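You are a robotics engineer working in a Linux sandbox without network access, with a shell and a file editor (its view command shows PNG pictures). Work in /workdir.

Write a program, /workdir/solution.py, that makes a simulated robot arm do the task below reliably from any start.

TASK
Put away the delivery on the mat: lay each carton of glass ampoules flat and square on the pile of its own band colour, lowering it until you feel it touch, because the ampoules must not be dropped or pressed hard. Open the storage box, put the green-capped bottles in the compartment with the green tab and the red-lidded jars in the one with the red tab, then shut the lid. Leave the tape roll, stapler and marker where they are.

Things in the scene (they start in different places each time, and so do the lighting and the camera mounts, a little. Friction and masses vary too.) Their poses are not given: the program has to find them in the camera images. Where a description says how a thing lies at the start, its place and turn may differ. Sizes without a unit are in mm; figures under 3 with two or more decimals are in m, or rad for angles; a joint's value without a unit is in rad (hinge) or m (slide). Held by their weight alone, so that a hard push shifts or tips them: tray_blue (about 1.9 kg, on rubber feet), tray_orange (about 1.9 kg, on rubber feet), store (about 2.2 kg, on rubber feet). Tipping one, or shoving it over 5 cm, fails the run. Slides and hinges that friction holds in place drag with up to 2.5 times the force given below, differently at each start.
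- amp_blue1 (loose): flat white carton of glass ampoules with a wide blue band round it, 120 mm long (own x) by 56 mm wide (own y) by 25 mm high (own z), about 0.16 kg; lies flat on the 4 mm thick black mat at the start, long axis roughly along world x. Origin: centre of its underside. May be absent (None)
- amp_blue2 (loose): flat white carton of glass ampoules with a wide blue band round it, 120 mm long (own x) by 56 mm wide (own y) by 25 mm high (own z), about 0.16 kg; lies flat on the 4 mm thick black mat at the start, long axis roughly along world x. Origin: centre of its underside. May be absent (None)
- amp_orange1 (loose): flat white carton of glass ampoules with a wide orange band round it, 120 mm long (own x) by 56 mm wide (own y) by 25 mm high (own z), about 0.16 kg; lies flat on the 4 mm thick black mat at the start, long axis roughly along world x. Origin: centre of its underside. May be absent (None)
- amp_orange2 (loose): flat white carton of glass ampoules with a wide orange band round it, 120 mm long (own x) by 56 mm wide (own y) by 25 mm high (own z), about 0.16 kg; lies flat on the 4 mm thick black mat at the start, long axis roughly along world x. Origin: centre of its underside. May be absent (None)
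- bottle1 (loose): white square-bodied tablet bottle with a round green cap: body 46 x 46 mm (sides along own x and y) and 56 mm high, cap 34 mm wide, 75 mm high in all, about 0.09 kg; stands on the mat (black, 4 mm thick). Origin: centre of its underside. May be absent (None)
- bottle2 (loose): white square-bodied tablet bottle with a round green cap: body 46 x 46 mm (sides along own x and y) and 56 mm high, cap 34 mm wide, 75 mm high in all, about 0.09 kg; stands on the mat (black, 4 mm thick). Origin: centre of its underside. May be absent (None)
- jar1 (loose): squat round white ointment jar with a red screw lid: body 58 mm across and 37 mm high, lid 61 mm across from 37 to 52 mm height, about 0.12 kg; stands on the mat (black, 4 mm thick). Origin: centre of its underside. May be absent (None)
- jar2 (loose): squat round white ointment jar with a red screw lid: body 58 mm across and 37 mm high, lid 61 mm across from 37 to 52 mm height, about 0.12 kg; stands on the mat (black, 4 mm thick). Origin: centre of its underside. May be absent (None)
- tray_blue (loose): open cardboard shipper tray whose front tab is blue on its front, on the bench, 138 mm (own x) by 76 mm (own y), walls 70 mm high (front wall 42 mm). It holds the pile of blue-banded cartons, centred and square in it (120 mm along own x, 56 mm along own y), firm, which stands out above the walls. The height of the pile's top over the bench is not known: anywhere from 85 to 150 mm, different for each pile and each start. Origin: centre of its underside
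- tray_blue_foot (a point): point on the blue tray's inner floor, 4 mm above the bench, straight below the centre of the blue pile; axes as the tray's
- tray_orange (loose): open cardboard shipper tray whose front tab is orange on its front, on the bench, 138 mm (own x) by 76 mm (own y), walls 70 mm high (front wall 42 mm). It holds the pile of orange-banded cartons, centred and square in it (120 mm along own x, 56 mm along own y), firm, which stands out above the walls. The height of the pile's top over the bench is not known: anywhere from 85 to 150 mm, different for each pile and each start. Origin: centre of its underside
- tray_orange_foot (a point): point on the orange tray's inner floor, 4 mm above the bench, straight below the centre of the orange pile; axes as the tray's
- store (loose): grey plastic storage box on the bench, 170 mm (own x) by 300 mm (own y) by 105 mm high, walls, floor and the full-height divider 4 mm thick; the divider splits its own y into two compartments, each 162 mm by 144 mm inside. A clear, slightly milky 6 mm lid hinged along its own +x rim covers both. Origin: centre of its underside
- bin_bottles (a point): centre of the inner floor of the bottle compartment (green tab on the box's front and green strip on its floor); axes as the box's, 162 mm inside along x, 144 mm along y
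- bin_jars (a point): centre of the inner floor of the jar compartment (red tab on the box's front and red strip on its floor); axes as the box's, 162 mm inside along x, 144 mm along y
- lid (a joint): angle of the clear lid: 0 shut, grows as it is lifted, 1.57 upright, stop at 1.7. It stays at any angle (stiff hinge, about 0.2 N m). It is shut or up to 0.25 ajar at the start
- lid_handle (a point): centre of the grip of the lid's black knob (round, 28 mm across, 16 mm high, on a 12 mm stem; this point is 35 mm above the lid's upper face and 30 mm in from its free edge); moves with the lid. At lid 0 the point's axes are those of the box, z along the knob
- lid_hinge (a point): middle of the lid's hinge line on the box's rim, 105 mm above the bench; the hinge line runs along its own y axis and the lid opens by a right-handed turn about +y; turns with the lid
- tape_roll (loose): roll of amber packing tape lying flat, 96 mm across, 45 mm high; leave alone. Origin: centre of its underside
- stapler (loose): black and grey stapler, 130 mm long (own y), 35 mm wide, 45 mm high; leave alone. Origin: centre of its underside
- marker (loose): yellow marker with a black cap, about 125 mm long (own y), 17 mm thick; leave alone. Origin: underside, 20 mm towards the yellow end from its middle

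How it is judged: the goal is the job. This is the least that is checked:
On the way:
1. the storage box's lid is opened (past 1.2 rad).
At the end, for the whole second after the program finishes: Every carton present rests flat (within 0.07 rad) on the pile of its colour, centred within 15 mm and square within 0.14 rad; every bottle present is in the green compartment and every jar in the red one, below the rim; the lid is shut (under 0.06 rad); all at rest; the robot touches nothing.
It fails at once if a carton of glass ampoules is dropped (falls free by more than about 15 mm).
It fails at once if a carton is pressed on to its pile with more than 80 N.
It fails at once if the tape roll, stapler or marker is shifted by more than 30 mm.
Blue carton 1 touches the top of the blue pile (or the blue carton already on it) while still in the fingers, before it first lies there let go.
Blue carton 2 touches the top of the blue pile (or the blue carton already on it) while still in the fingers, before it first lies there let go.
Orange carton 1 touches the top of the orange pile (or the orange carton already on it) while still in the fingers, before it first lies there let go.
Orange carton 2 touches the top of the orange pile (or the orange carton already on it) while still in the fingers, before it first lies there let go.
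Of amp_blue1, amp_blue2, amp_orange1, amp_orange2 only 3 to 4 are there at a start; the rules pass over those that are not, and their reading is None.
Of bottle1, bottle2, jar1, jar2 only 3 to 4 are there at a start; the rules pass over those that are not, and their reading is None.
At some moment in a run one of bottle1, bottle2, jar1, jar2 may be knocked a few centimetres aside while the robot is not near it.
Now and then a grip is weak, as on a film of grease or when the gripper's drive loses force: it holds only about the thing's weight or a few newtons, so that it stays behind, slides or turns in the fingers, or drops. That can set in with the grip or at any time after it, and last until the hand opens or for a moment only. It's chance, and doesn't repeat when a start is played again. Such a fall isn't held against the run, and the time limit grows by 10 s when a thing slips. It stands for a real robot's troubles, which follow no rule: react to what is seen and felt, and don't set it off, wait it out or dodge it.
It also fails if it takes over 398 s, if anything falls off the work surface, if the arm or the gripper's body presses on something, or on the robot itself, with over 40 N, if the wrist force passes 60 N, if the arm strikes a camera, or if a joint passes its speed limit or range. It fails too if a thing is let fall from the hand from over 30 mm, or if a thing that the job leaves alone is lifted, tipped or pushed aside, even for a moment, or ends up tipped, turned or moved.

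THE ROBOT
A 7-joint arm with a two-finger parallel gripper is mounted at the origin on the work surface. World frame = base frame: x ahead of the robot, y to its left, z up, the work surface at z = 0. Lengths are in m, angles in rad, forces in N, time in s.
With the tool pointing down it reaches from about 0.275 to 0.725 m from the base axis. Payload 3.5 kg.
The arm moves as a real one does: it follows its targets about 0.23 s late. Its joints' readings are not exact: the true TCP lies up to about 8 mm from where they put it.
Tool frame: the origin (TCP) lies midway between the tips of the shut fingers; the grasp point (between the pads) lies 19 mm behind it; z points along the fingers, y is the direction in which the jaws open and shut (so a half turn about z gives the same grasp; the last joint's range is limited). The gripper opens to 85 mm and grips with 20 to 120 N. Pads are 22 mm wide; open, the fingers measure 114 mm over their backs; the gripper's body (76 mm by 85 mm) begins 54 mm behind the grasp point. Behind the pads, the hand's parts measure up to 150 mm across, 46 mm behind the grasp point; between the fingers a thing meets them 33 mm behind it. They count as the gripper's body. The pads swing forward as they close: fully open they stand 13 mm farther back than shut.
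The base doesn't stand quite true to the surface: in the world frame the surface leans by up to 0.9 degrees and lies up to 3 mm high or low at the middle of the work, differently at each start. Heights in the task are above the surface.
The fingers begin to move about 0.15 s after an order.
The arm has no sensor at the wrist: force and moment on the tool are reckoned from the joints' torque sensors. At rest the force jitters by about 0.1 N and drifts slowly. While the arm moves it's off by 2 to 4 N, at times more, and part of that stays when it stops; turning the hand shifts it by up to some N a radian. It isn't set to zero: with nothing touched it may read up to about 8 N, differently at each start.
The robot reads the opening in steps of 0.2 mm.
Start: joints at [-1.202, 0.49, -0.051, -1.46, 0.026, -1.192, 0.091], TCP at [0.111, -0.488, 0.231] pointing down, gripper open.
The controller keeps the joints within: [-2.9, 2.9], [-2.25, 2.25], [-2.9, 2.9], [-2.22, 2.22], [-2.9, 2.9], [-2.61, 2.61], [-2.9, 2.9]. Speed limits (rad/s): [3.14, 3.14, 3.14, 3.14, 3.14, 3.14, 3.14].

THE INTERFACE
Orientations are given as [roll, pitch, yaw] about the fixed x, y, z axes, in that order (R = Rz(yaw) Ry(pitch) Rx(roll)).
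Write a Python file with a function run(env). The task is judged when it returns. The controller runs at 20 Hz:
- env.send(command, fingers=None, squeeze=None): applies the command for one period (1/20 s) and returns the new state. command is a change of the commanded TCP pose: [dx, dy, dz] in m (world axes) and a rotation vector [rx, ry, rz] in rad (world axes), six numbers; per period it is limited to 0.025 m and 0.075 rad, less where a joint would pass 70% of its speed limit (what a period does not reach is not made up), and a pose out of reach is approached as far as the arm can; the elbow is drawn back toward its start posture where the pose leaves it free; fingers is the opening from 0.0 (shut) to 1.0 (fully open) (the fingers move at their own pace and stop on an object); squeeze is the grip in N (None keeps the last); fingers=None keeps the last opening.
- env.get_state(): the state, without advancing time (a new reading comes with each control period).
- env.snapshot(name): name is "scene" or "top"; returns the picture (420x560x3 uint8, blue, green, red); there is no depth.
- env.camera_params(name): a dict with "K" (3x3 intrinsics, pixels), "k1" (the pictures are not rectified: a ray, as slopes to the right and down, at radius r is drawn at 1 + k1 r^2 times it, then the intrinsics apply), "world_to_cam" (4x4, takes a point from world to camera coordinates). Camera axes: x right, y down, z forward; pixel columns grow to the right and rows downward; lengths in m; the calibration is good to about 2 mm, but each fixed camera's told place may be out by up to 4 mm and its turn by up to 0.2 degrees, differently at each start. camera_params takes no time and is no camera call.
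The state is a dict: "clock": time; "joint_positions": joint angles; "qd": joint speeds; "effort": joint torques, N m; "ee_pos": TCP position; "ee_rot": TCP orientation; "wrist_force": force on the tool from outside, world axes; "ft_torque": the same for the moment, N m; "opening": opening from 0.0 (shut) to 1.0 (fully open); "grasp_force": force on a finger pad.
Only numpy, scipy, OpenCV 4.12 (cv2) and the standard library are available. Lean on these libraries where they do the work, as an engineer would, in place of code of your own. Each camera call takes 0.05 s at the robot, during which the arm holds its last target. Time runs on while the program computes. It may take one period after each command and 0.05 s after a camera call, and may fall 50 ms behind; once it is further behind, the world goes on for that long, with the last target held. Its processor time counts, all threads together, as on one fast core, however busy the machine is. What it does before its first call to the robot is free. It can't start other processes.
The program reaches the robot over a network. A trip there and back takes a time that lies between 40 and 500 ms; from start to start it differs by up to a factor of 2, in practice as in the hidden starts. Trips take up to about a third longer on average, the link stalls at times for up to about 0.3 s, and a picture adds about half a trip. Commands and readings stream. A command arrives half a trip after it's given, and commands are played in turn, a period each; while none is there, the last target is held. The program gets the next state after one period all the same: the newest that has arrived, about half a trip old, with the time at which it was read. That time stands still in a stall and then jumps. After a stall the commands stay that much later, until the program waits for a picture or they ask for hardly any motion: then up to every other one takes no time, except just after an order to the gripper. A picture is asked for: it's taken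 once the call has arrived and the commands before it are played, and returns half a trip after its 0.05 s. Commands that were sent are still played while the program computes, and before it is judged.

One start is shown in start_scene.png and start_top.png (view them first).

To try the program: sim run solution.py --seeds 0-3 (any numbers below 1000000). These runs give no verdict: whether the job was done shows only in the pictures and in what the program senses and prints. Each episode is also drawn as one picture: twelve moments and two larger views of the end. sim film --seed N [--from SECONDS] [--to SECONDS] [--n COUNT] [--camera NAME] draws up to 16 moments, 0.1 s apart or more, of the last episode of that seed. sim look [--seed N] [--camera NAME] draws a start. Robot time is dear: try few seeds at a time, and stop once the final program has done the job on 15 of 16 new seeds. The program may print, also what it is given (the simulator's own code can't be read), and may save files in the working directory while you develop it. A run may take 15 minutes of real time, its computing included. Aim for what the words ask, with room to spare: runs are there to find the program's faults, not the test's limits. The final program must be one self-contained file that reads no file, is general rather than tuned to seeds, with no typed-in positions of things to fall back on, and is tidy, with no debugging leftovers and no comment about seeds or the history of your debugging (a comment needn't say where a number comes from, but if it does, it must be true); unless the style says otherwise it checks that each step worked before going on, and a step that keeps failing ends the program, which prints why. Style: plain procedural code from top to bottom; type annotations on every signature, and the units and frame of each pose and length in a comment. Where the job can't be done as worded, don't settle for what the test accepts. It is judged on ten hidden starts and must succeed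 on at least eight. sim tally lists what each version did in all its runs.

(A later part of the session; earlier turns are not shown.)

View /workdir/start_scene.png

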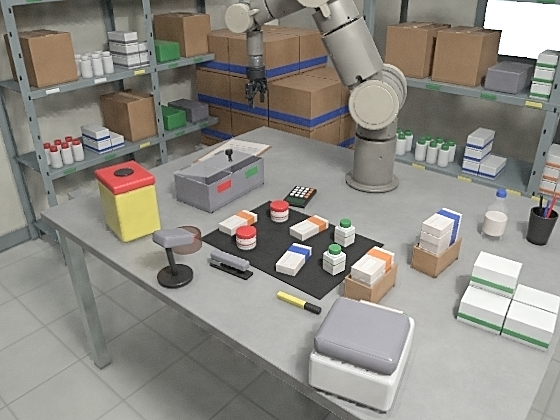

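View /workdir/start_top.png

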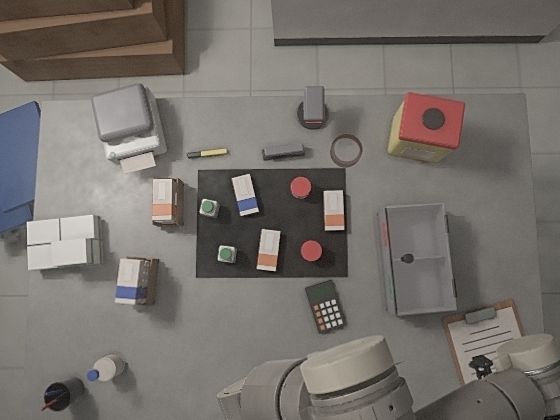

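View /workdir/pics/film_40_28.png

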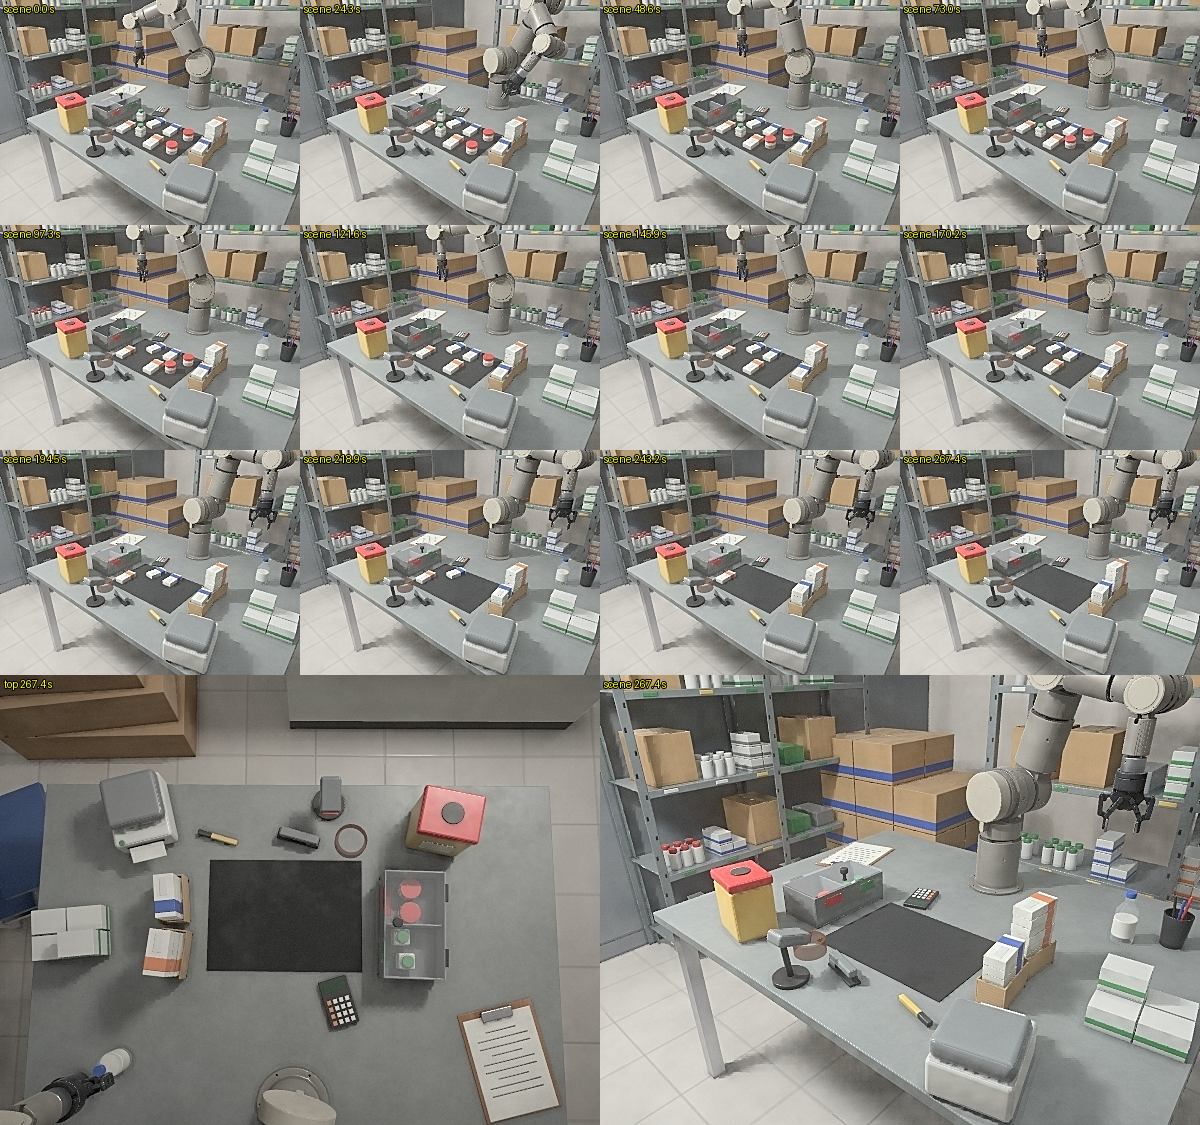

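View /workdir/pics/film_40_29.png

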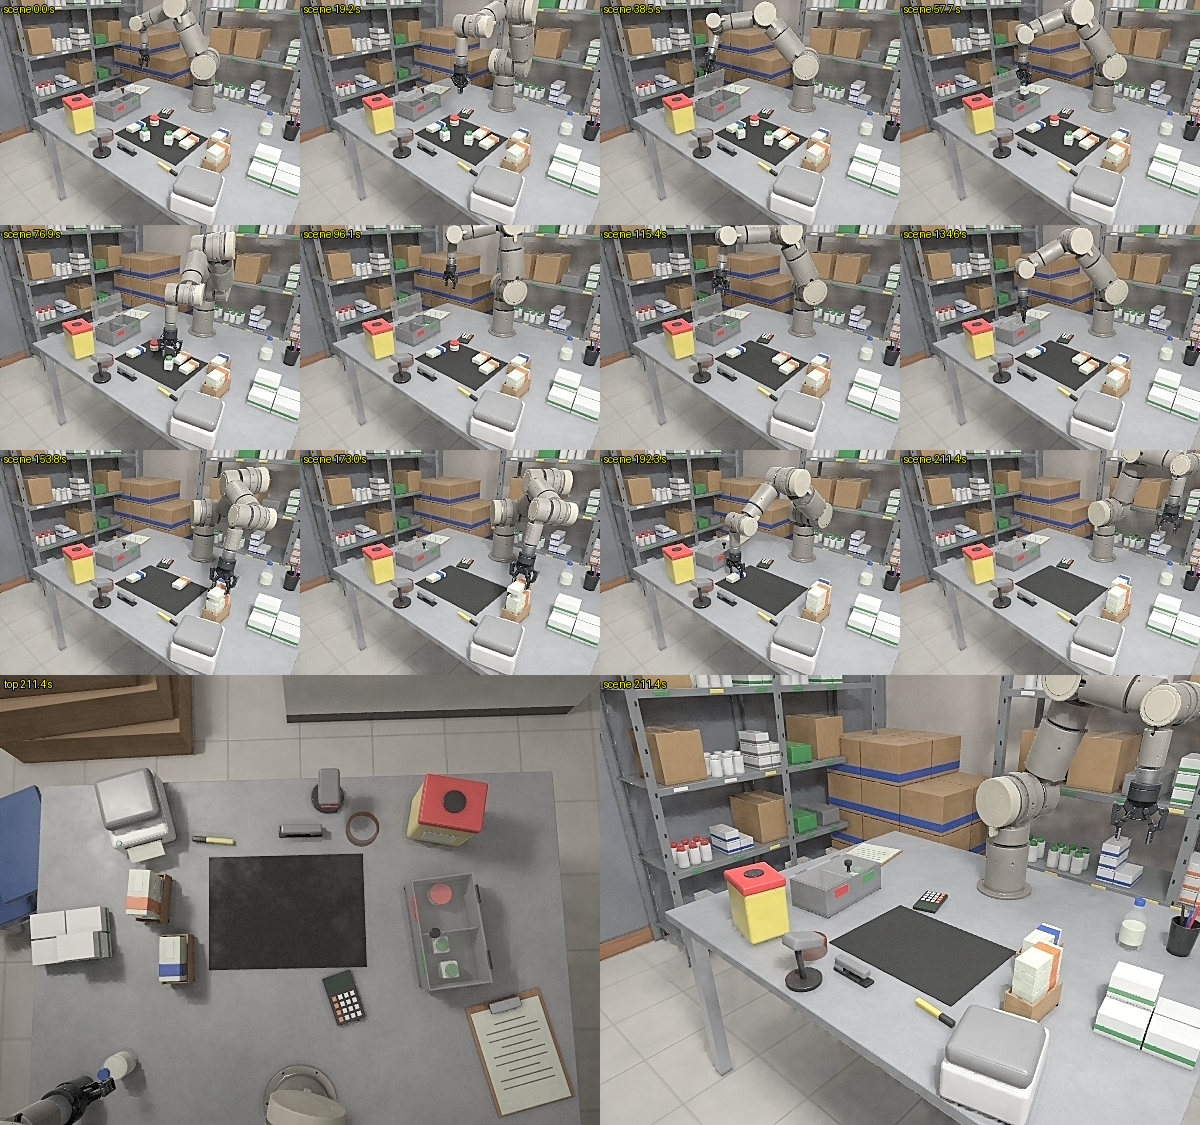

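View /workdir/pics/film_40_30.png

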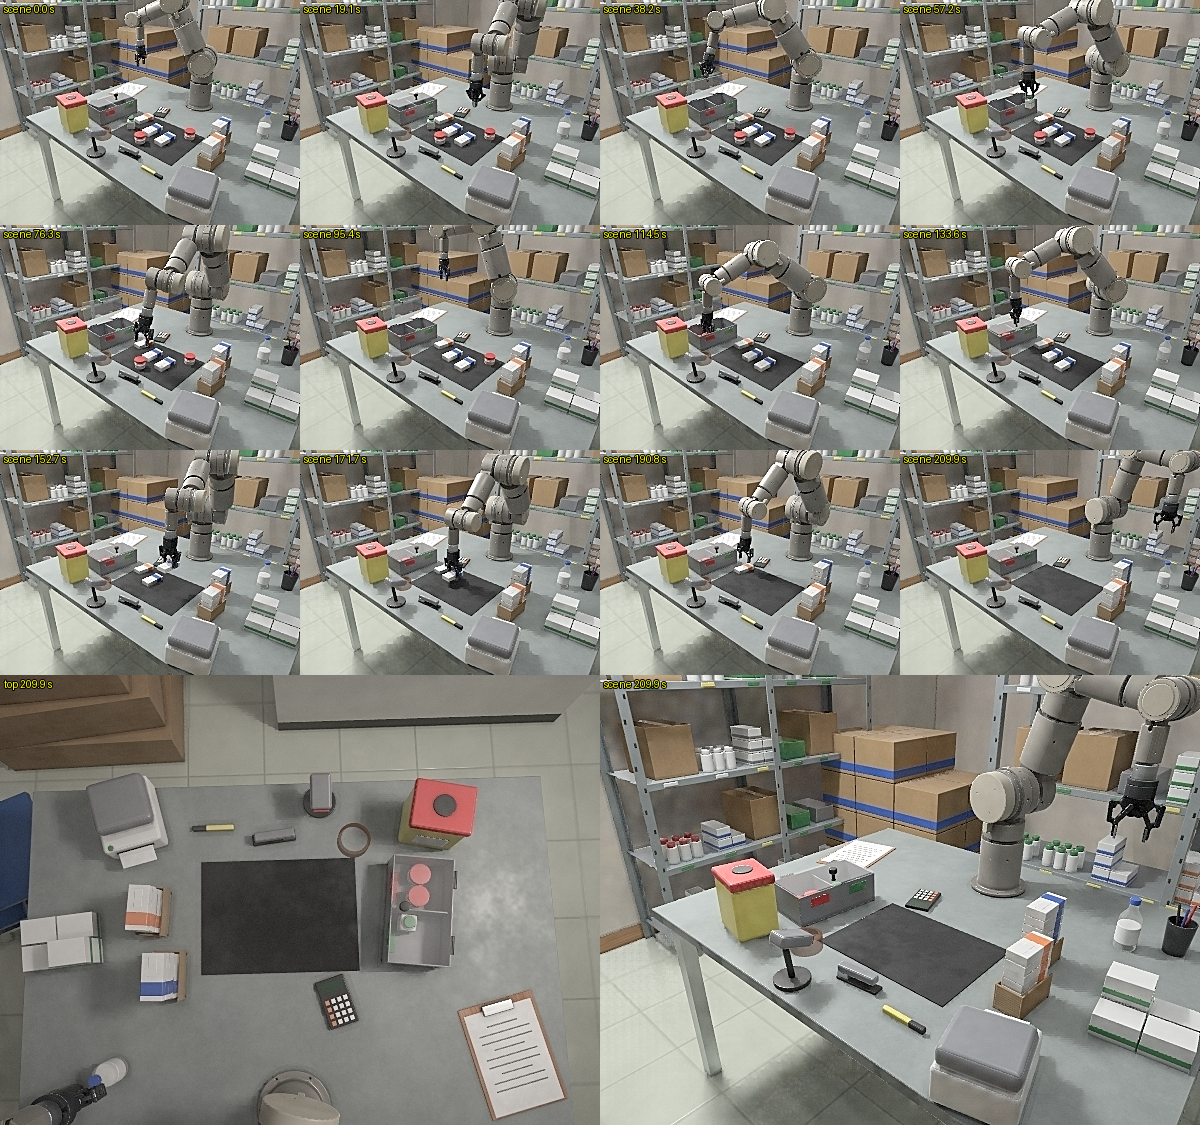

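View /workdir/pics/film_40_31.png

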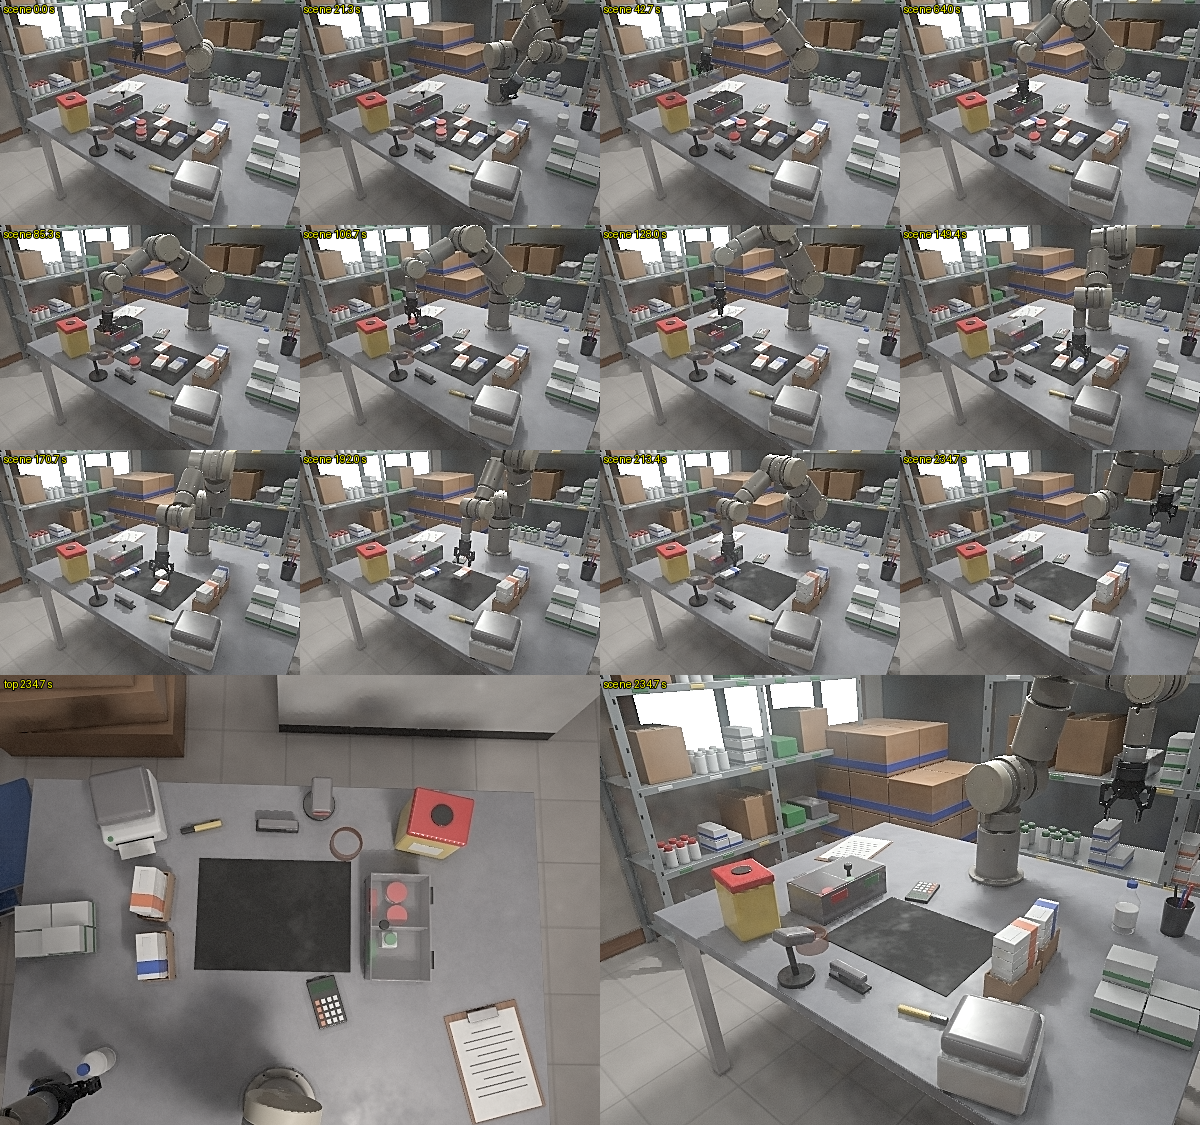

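```bash
cd /workdir && sim run solution.py --seeds 32-35; sim tally | tail -1
```

```text
seed 32: ran (217.94 s, 13.53 s of it while the program computed)
  peaks (forces smoothed over 0.04 s; joint_speed as a share of its limit): {'wrist_N': 26.35, 'joint_speed': 0.6}
  printed:
     17 s: mat felt 3.5 mm above where it was seen
     21 s: fingertips seen [-3.8 11.3] mm from their told place
     26 s: fingertips seen [4.2 7.3] mm from their told place
     45 s: the lid stands at 1.600 rad
     46 s: stowing a bottle
     64 s: touch felt 2.1 mm above the expected height
     68 s: stowing a jar
     87 s: touch felt 2.0 mm above the expected height
     91 s: stowing a jar
    111 s: touch felt 2.6 mm above the expected height
    138 s: the lid stands at -0.003 rad
    139 s: taking a carton to the orange pile
    149 s: it slipped out of the fingers
    152 s: taking a carton to the orange pile
    169 s: touch felt 0.8 mm above the expected height
    172 s: it lies 2.0 mm and 0.003 rad off the pile
    172 s: taking a carton to the blue pile
    190 s: touch felt 0.2 mm above the expected height
    193 s: it lies 1.1 mm and 0.008 rad off the pile
    193 s: taking a carton to the orange pile
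    211 s: touch felt -0.1 mm above the expected height
    215 s: it lies 0.5 mm and 0.007 rad off the pile
    215 s: everything is put away
seed 33: ran (206.27 s, 12.38 s of it while the program computed)
  peaks (forces smoothed over 0.04 s; joint_speed as a share of its limit): {'wrist_N': 21.67, 'joint_speed': 0.59}
  printed:
     18 s: mat felt 1.0 mm above where it was seen
     22 s: fingertips seen [-2.9  4.7] mm from their told place
     27 s: fingertips seen [3.8 2.7] mm from their told place
     45 s: the lid stands at 1.612 rad
     46 s: stowing a bottle
     65 s: touch felt 2.2 mm above the expected height
     68 s: stowing a jar
     88 s: touch felt 2.7 mm above the expected height
     91 s: stowing a jar
    111 s: touch felt 3.2 mm above the expected height
    137 s: the lid stands at -0.007 rad
    139 s: taking a carton to the blue pile
    157 s: touch felt 0.1 mm above the expected height
    160 s: it lies 0.3 mm and 0.013 rad off the pile
    160 s: taking a carton to the orange pile
    177 s: touch felt 1.2 mm above the expected height
    181 s: it lies 1.3 mm and 0.006 rad off the pile
    181 s: taking a carton to the orange pile
    200 s: touch felt -0.7 mm above the expected height
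    203 s: it lies 0.1 mm and 0.003 rad off the pile
    203 s: everything is put away
seed 34: ran (211.29 s, 11.38 s of it while the program computed)
  peaks (forces smoothed over 0.04 s; joint_speed as a share of its limit): {'wrist_N': 18.96, 'joint_speed': 0.62}
  printed:
     19 s: mat felt -0.7 mm above where it was seen
     26 s: fingertips seen [-1.4  2.2] mm from their told place
     31 s: fingertips seen [5.2 1.4] mm from their told place
     49 s: the lid stands at 1.621 rad
     50 s: stowing a bottle
     69 s: touch felt -0.1 mm above the expected height
     73 s: stowing a jar
     91 s: touch felt 5.3 mm above the expected height
     95 s: stowing a jar
    115 s: touch felt 0.2 mm above the expected height
    142 s: the lid stands at -0.007 rad
    143 s: taking a carton to the blue pile
    160 s: touch felt 0.8 mm above the expected height
    164 s: it lies 4.0 mm and 0.005 rad off the pile
    164 s: taking a carton to the orange pile
    183 s: touch felt -0.1 mm above the expected height
    186 s: it lies 2.6 mm and 0.006 rad off the pile
    186 s: taking a carton to the orange pile
    204 s: touch felt 0.7 mm above the expected height
    208 s: it lies 1.1 mm and 0.003 rad off the pile
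    208 s: everything is put away
seed 35: ran (216.88 s, 12.17 s of it while the program computed)
  peaks (forces smoothed over 0.04 s; joint_speed as a share of its limit): {'wrist_N': 22.41, 'joint_speed': 0.65}
  printed:
     16 s: mat felt 3.0 mm above where it was seen
     21 s: fingertips seen [-2.8  5.2] mm from their told place
     26 s: fingertips seen [5.2 1.7] mm from their told place
     44 s: the lid stands at 1.618 rad
     45 s: stowing a bottle
     65 s: touch felt 3.4 mm above the expected height
     69 s: stowing a bottle
     89 s: touch felt 3.5 mm above the expected height
     92 s: stowing a jar
    114 s: touch felt 1.9 mm above the expected height
    141 s: the lid stands at 0.001 rad
    142 s: taking a carton to the blue pile
    162 s: touch felt 0.8 mm above the expected height
    165 s: it lies 0.5 mm and 0.006 rad off the pile
    165 s: taking a carton to the blue pile
    186 s: touch felt -0.9 mm above the expected height
    189 s: it lies 0.5 mm and 0.000 rad off the pile
    189 s: taking a carton to the orange pile
    210 s: touch felt -0.0 mm above the expected height
    213 s: it lies 0.8 mm and 0.001 rad off the pile
    213 s: everything is put away
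seed 32 drawn, picture: /workdir/pics/film_44_32.png
seed 33 drawn, picture: /workdir/pics/film_44_33.png
seed 34 drawn, picture: /workdir/pics/film_44_34.png
seed 35 drawn, picture: /workdir/pics/film_44_35.png
4 run
version 10, solution.py as it stands: 16 runs, on seeds 20-35; peak wrist force 33 N, highest fall 1 mm, largest shift of a thing to be left alone 0 mm
```

View /workdir/pics/film_44_32.png

View /workdir/pics/film_44_33.png

View /workdir/pics/film_44_34.png

View /workdir/pics/film_44_35.png

```bash
cd /workdir && sim film --seed 31 --from 0 --to 60 --n 8 --camera top; grep -nEi "seed|debug|open\(|TODO" solution.py; wc -l solution.py
```

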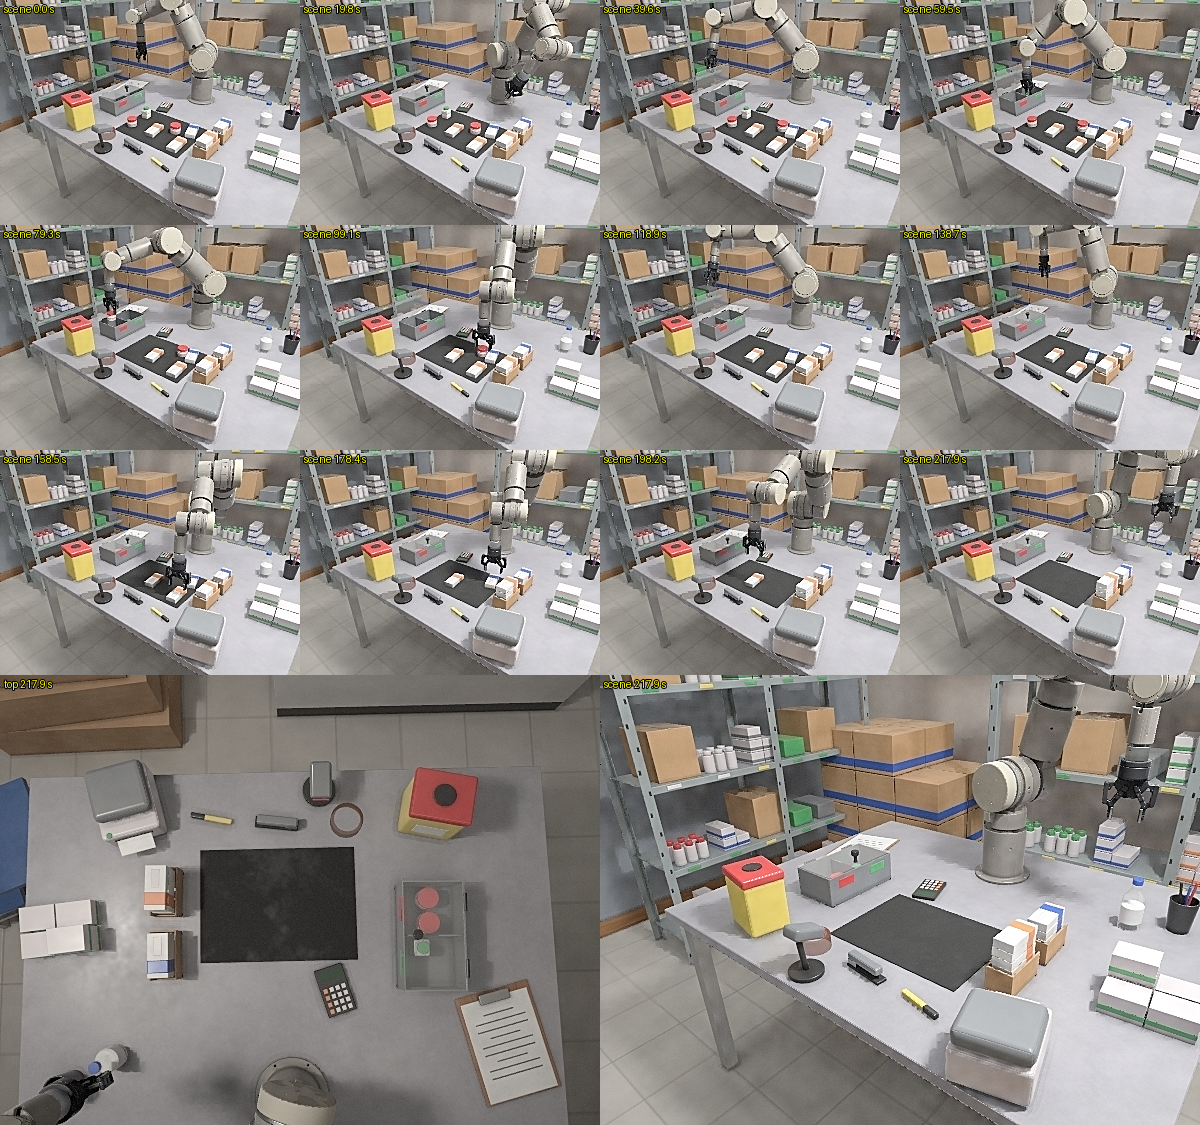

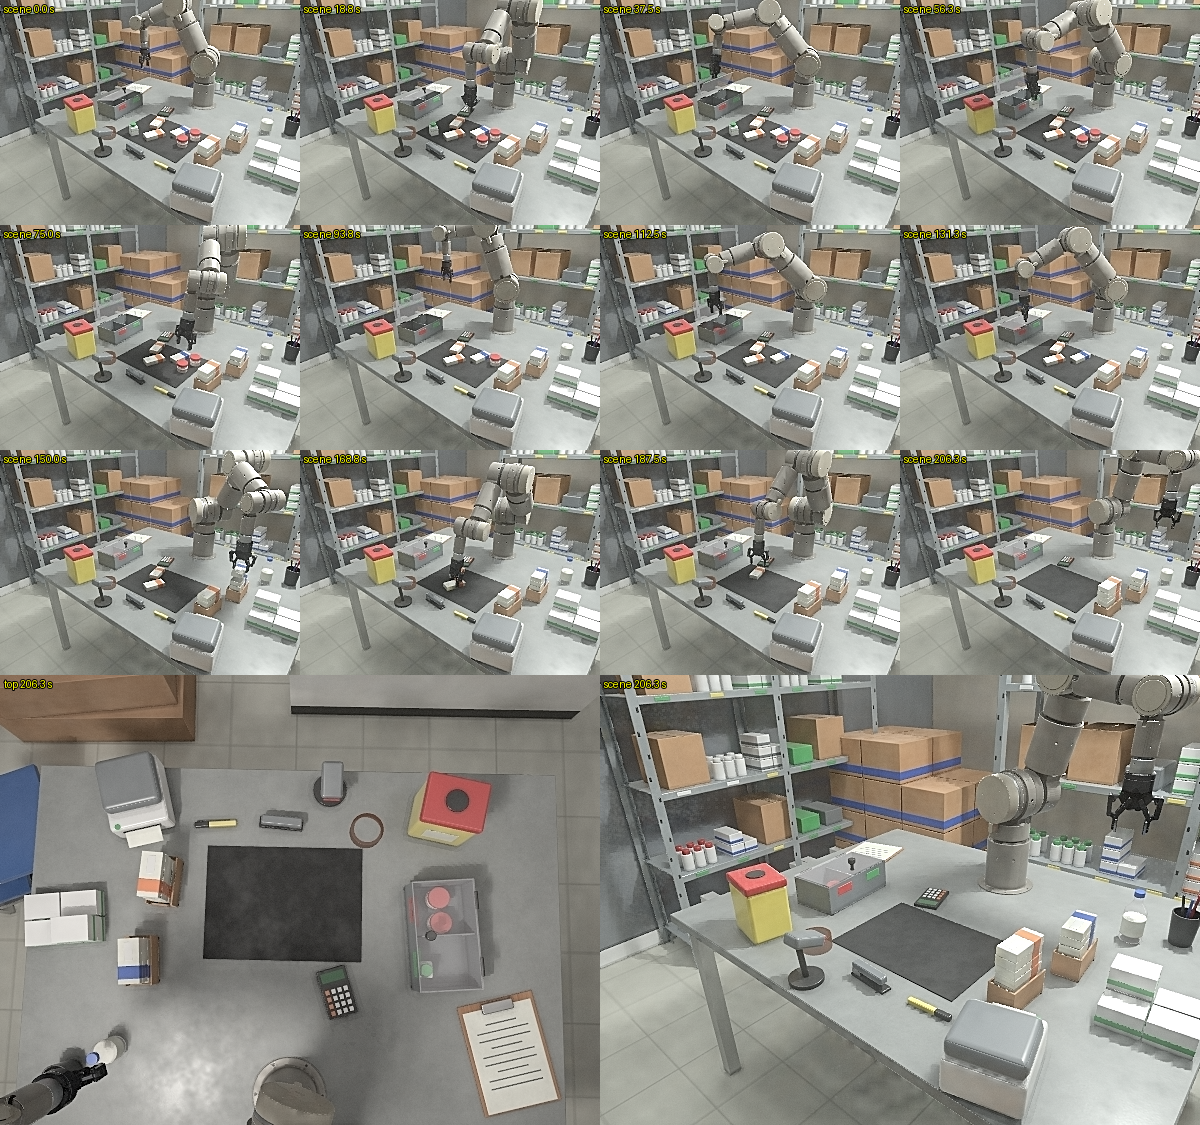

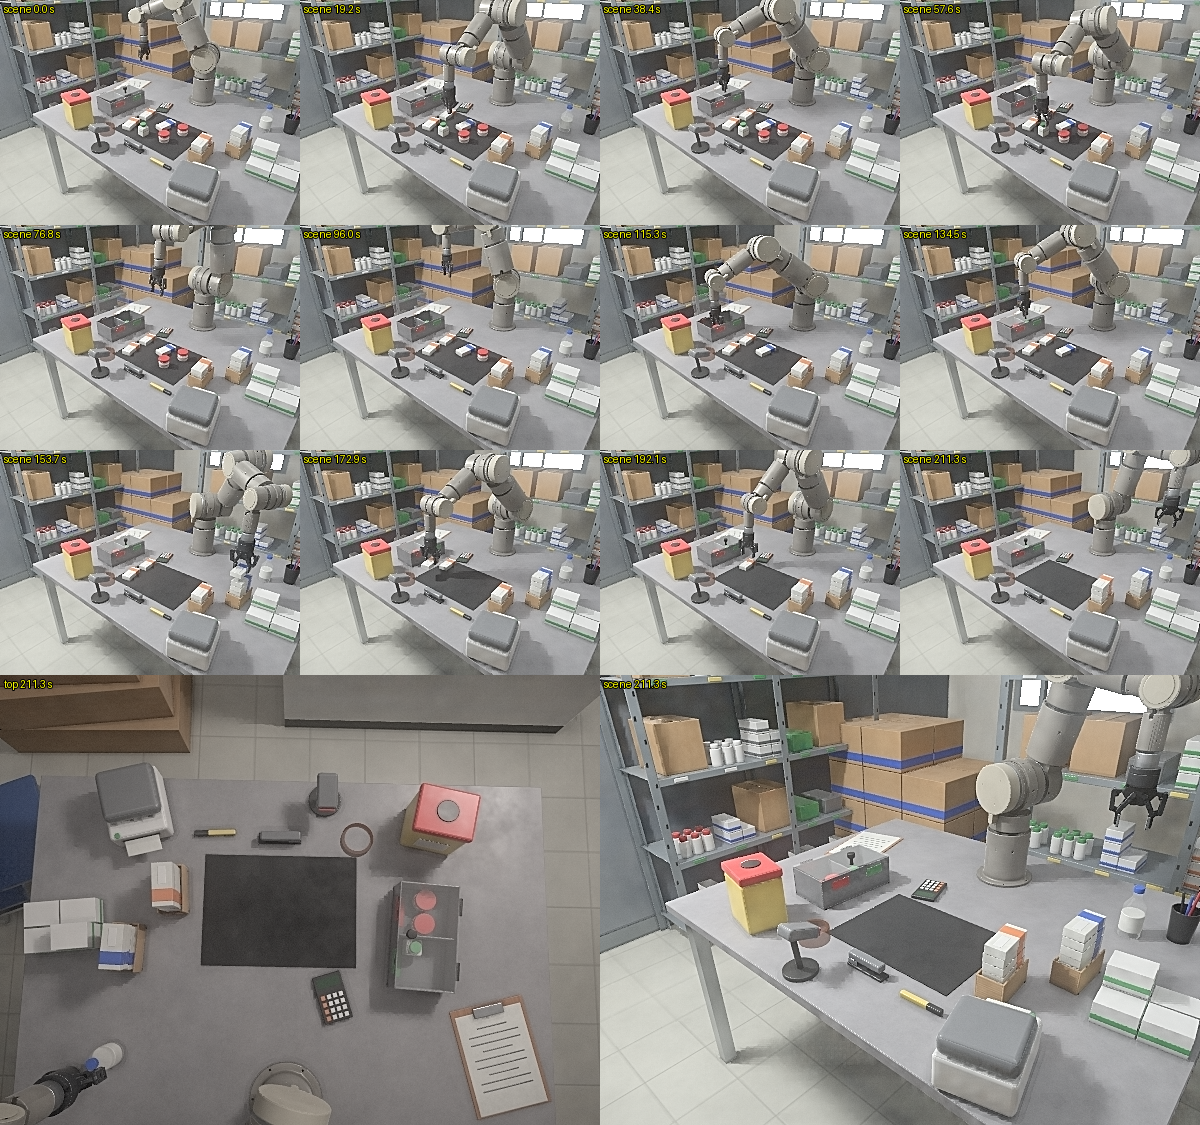

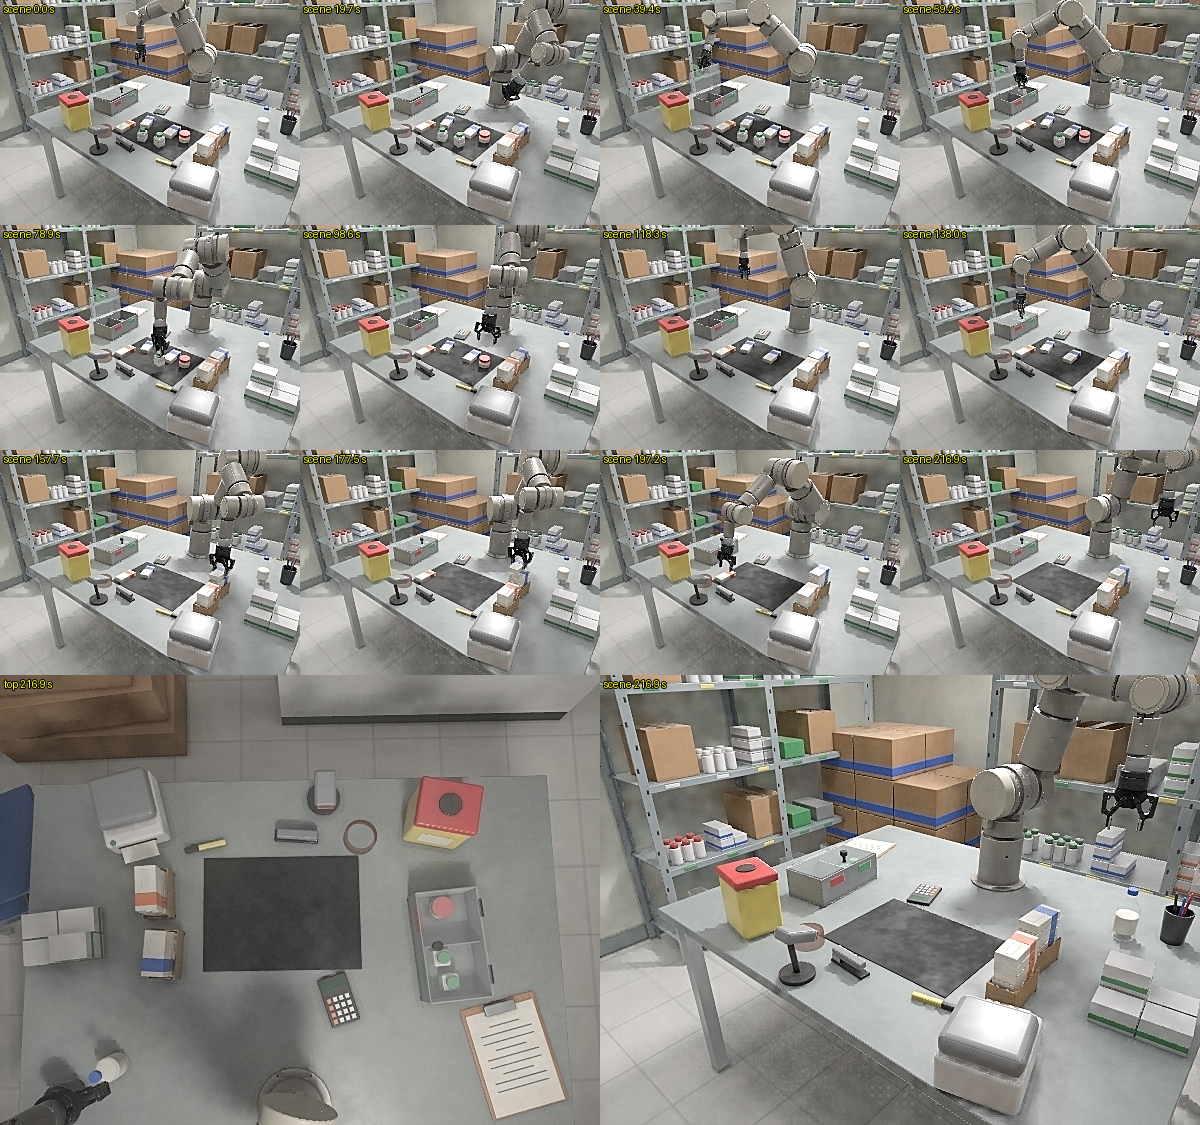

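```text
picture: /workdir/pics/part_2_31.png
1169 solution.py
```

View /workdir/pics/part_2_31.png

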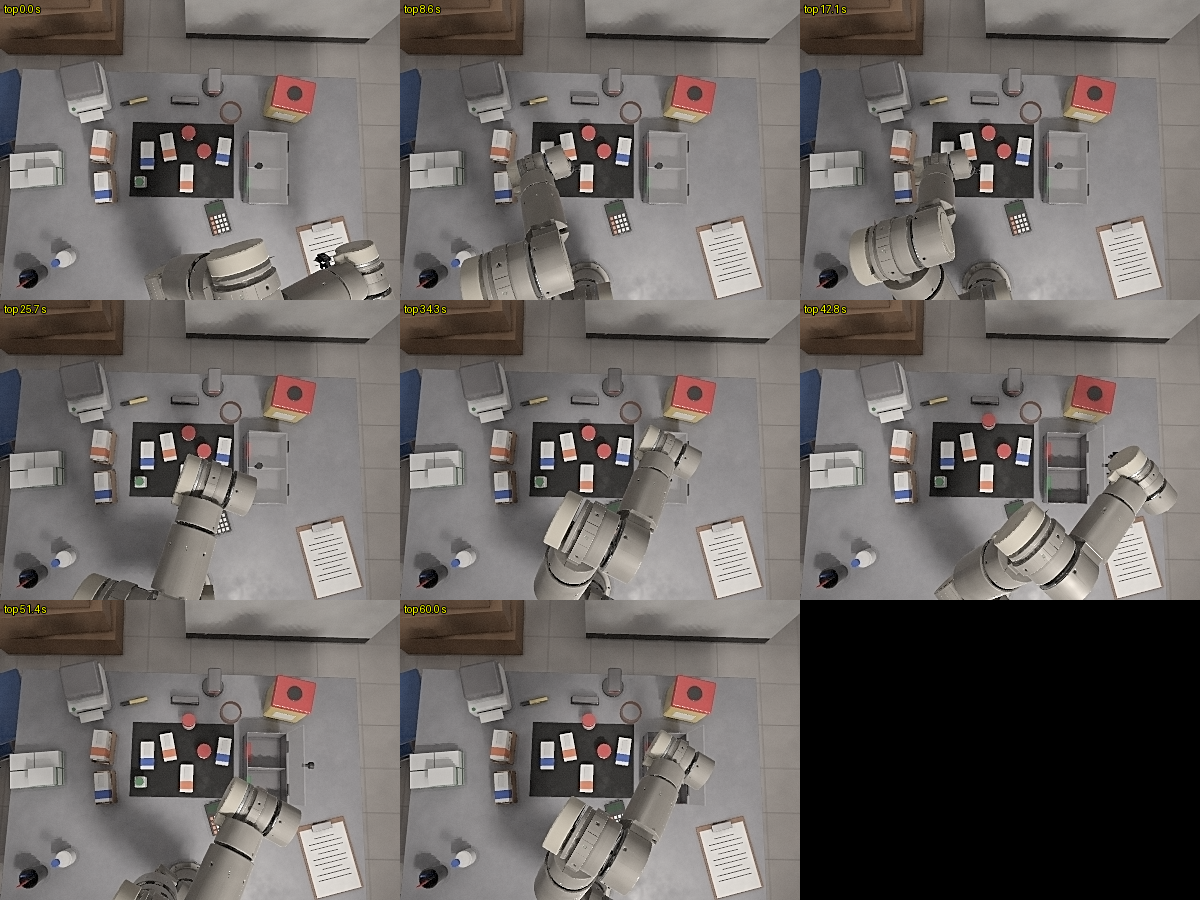

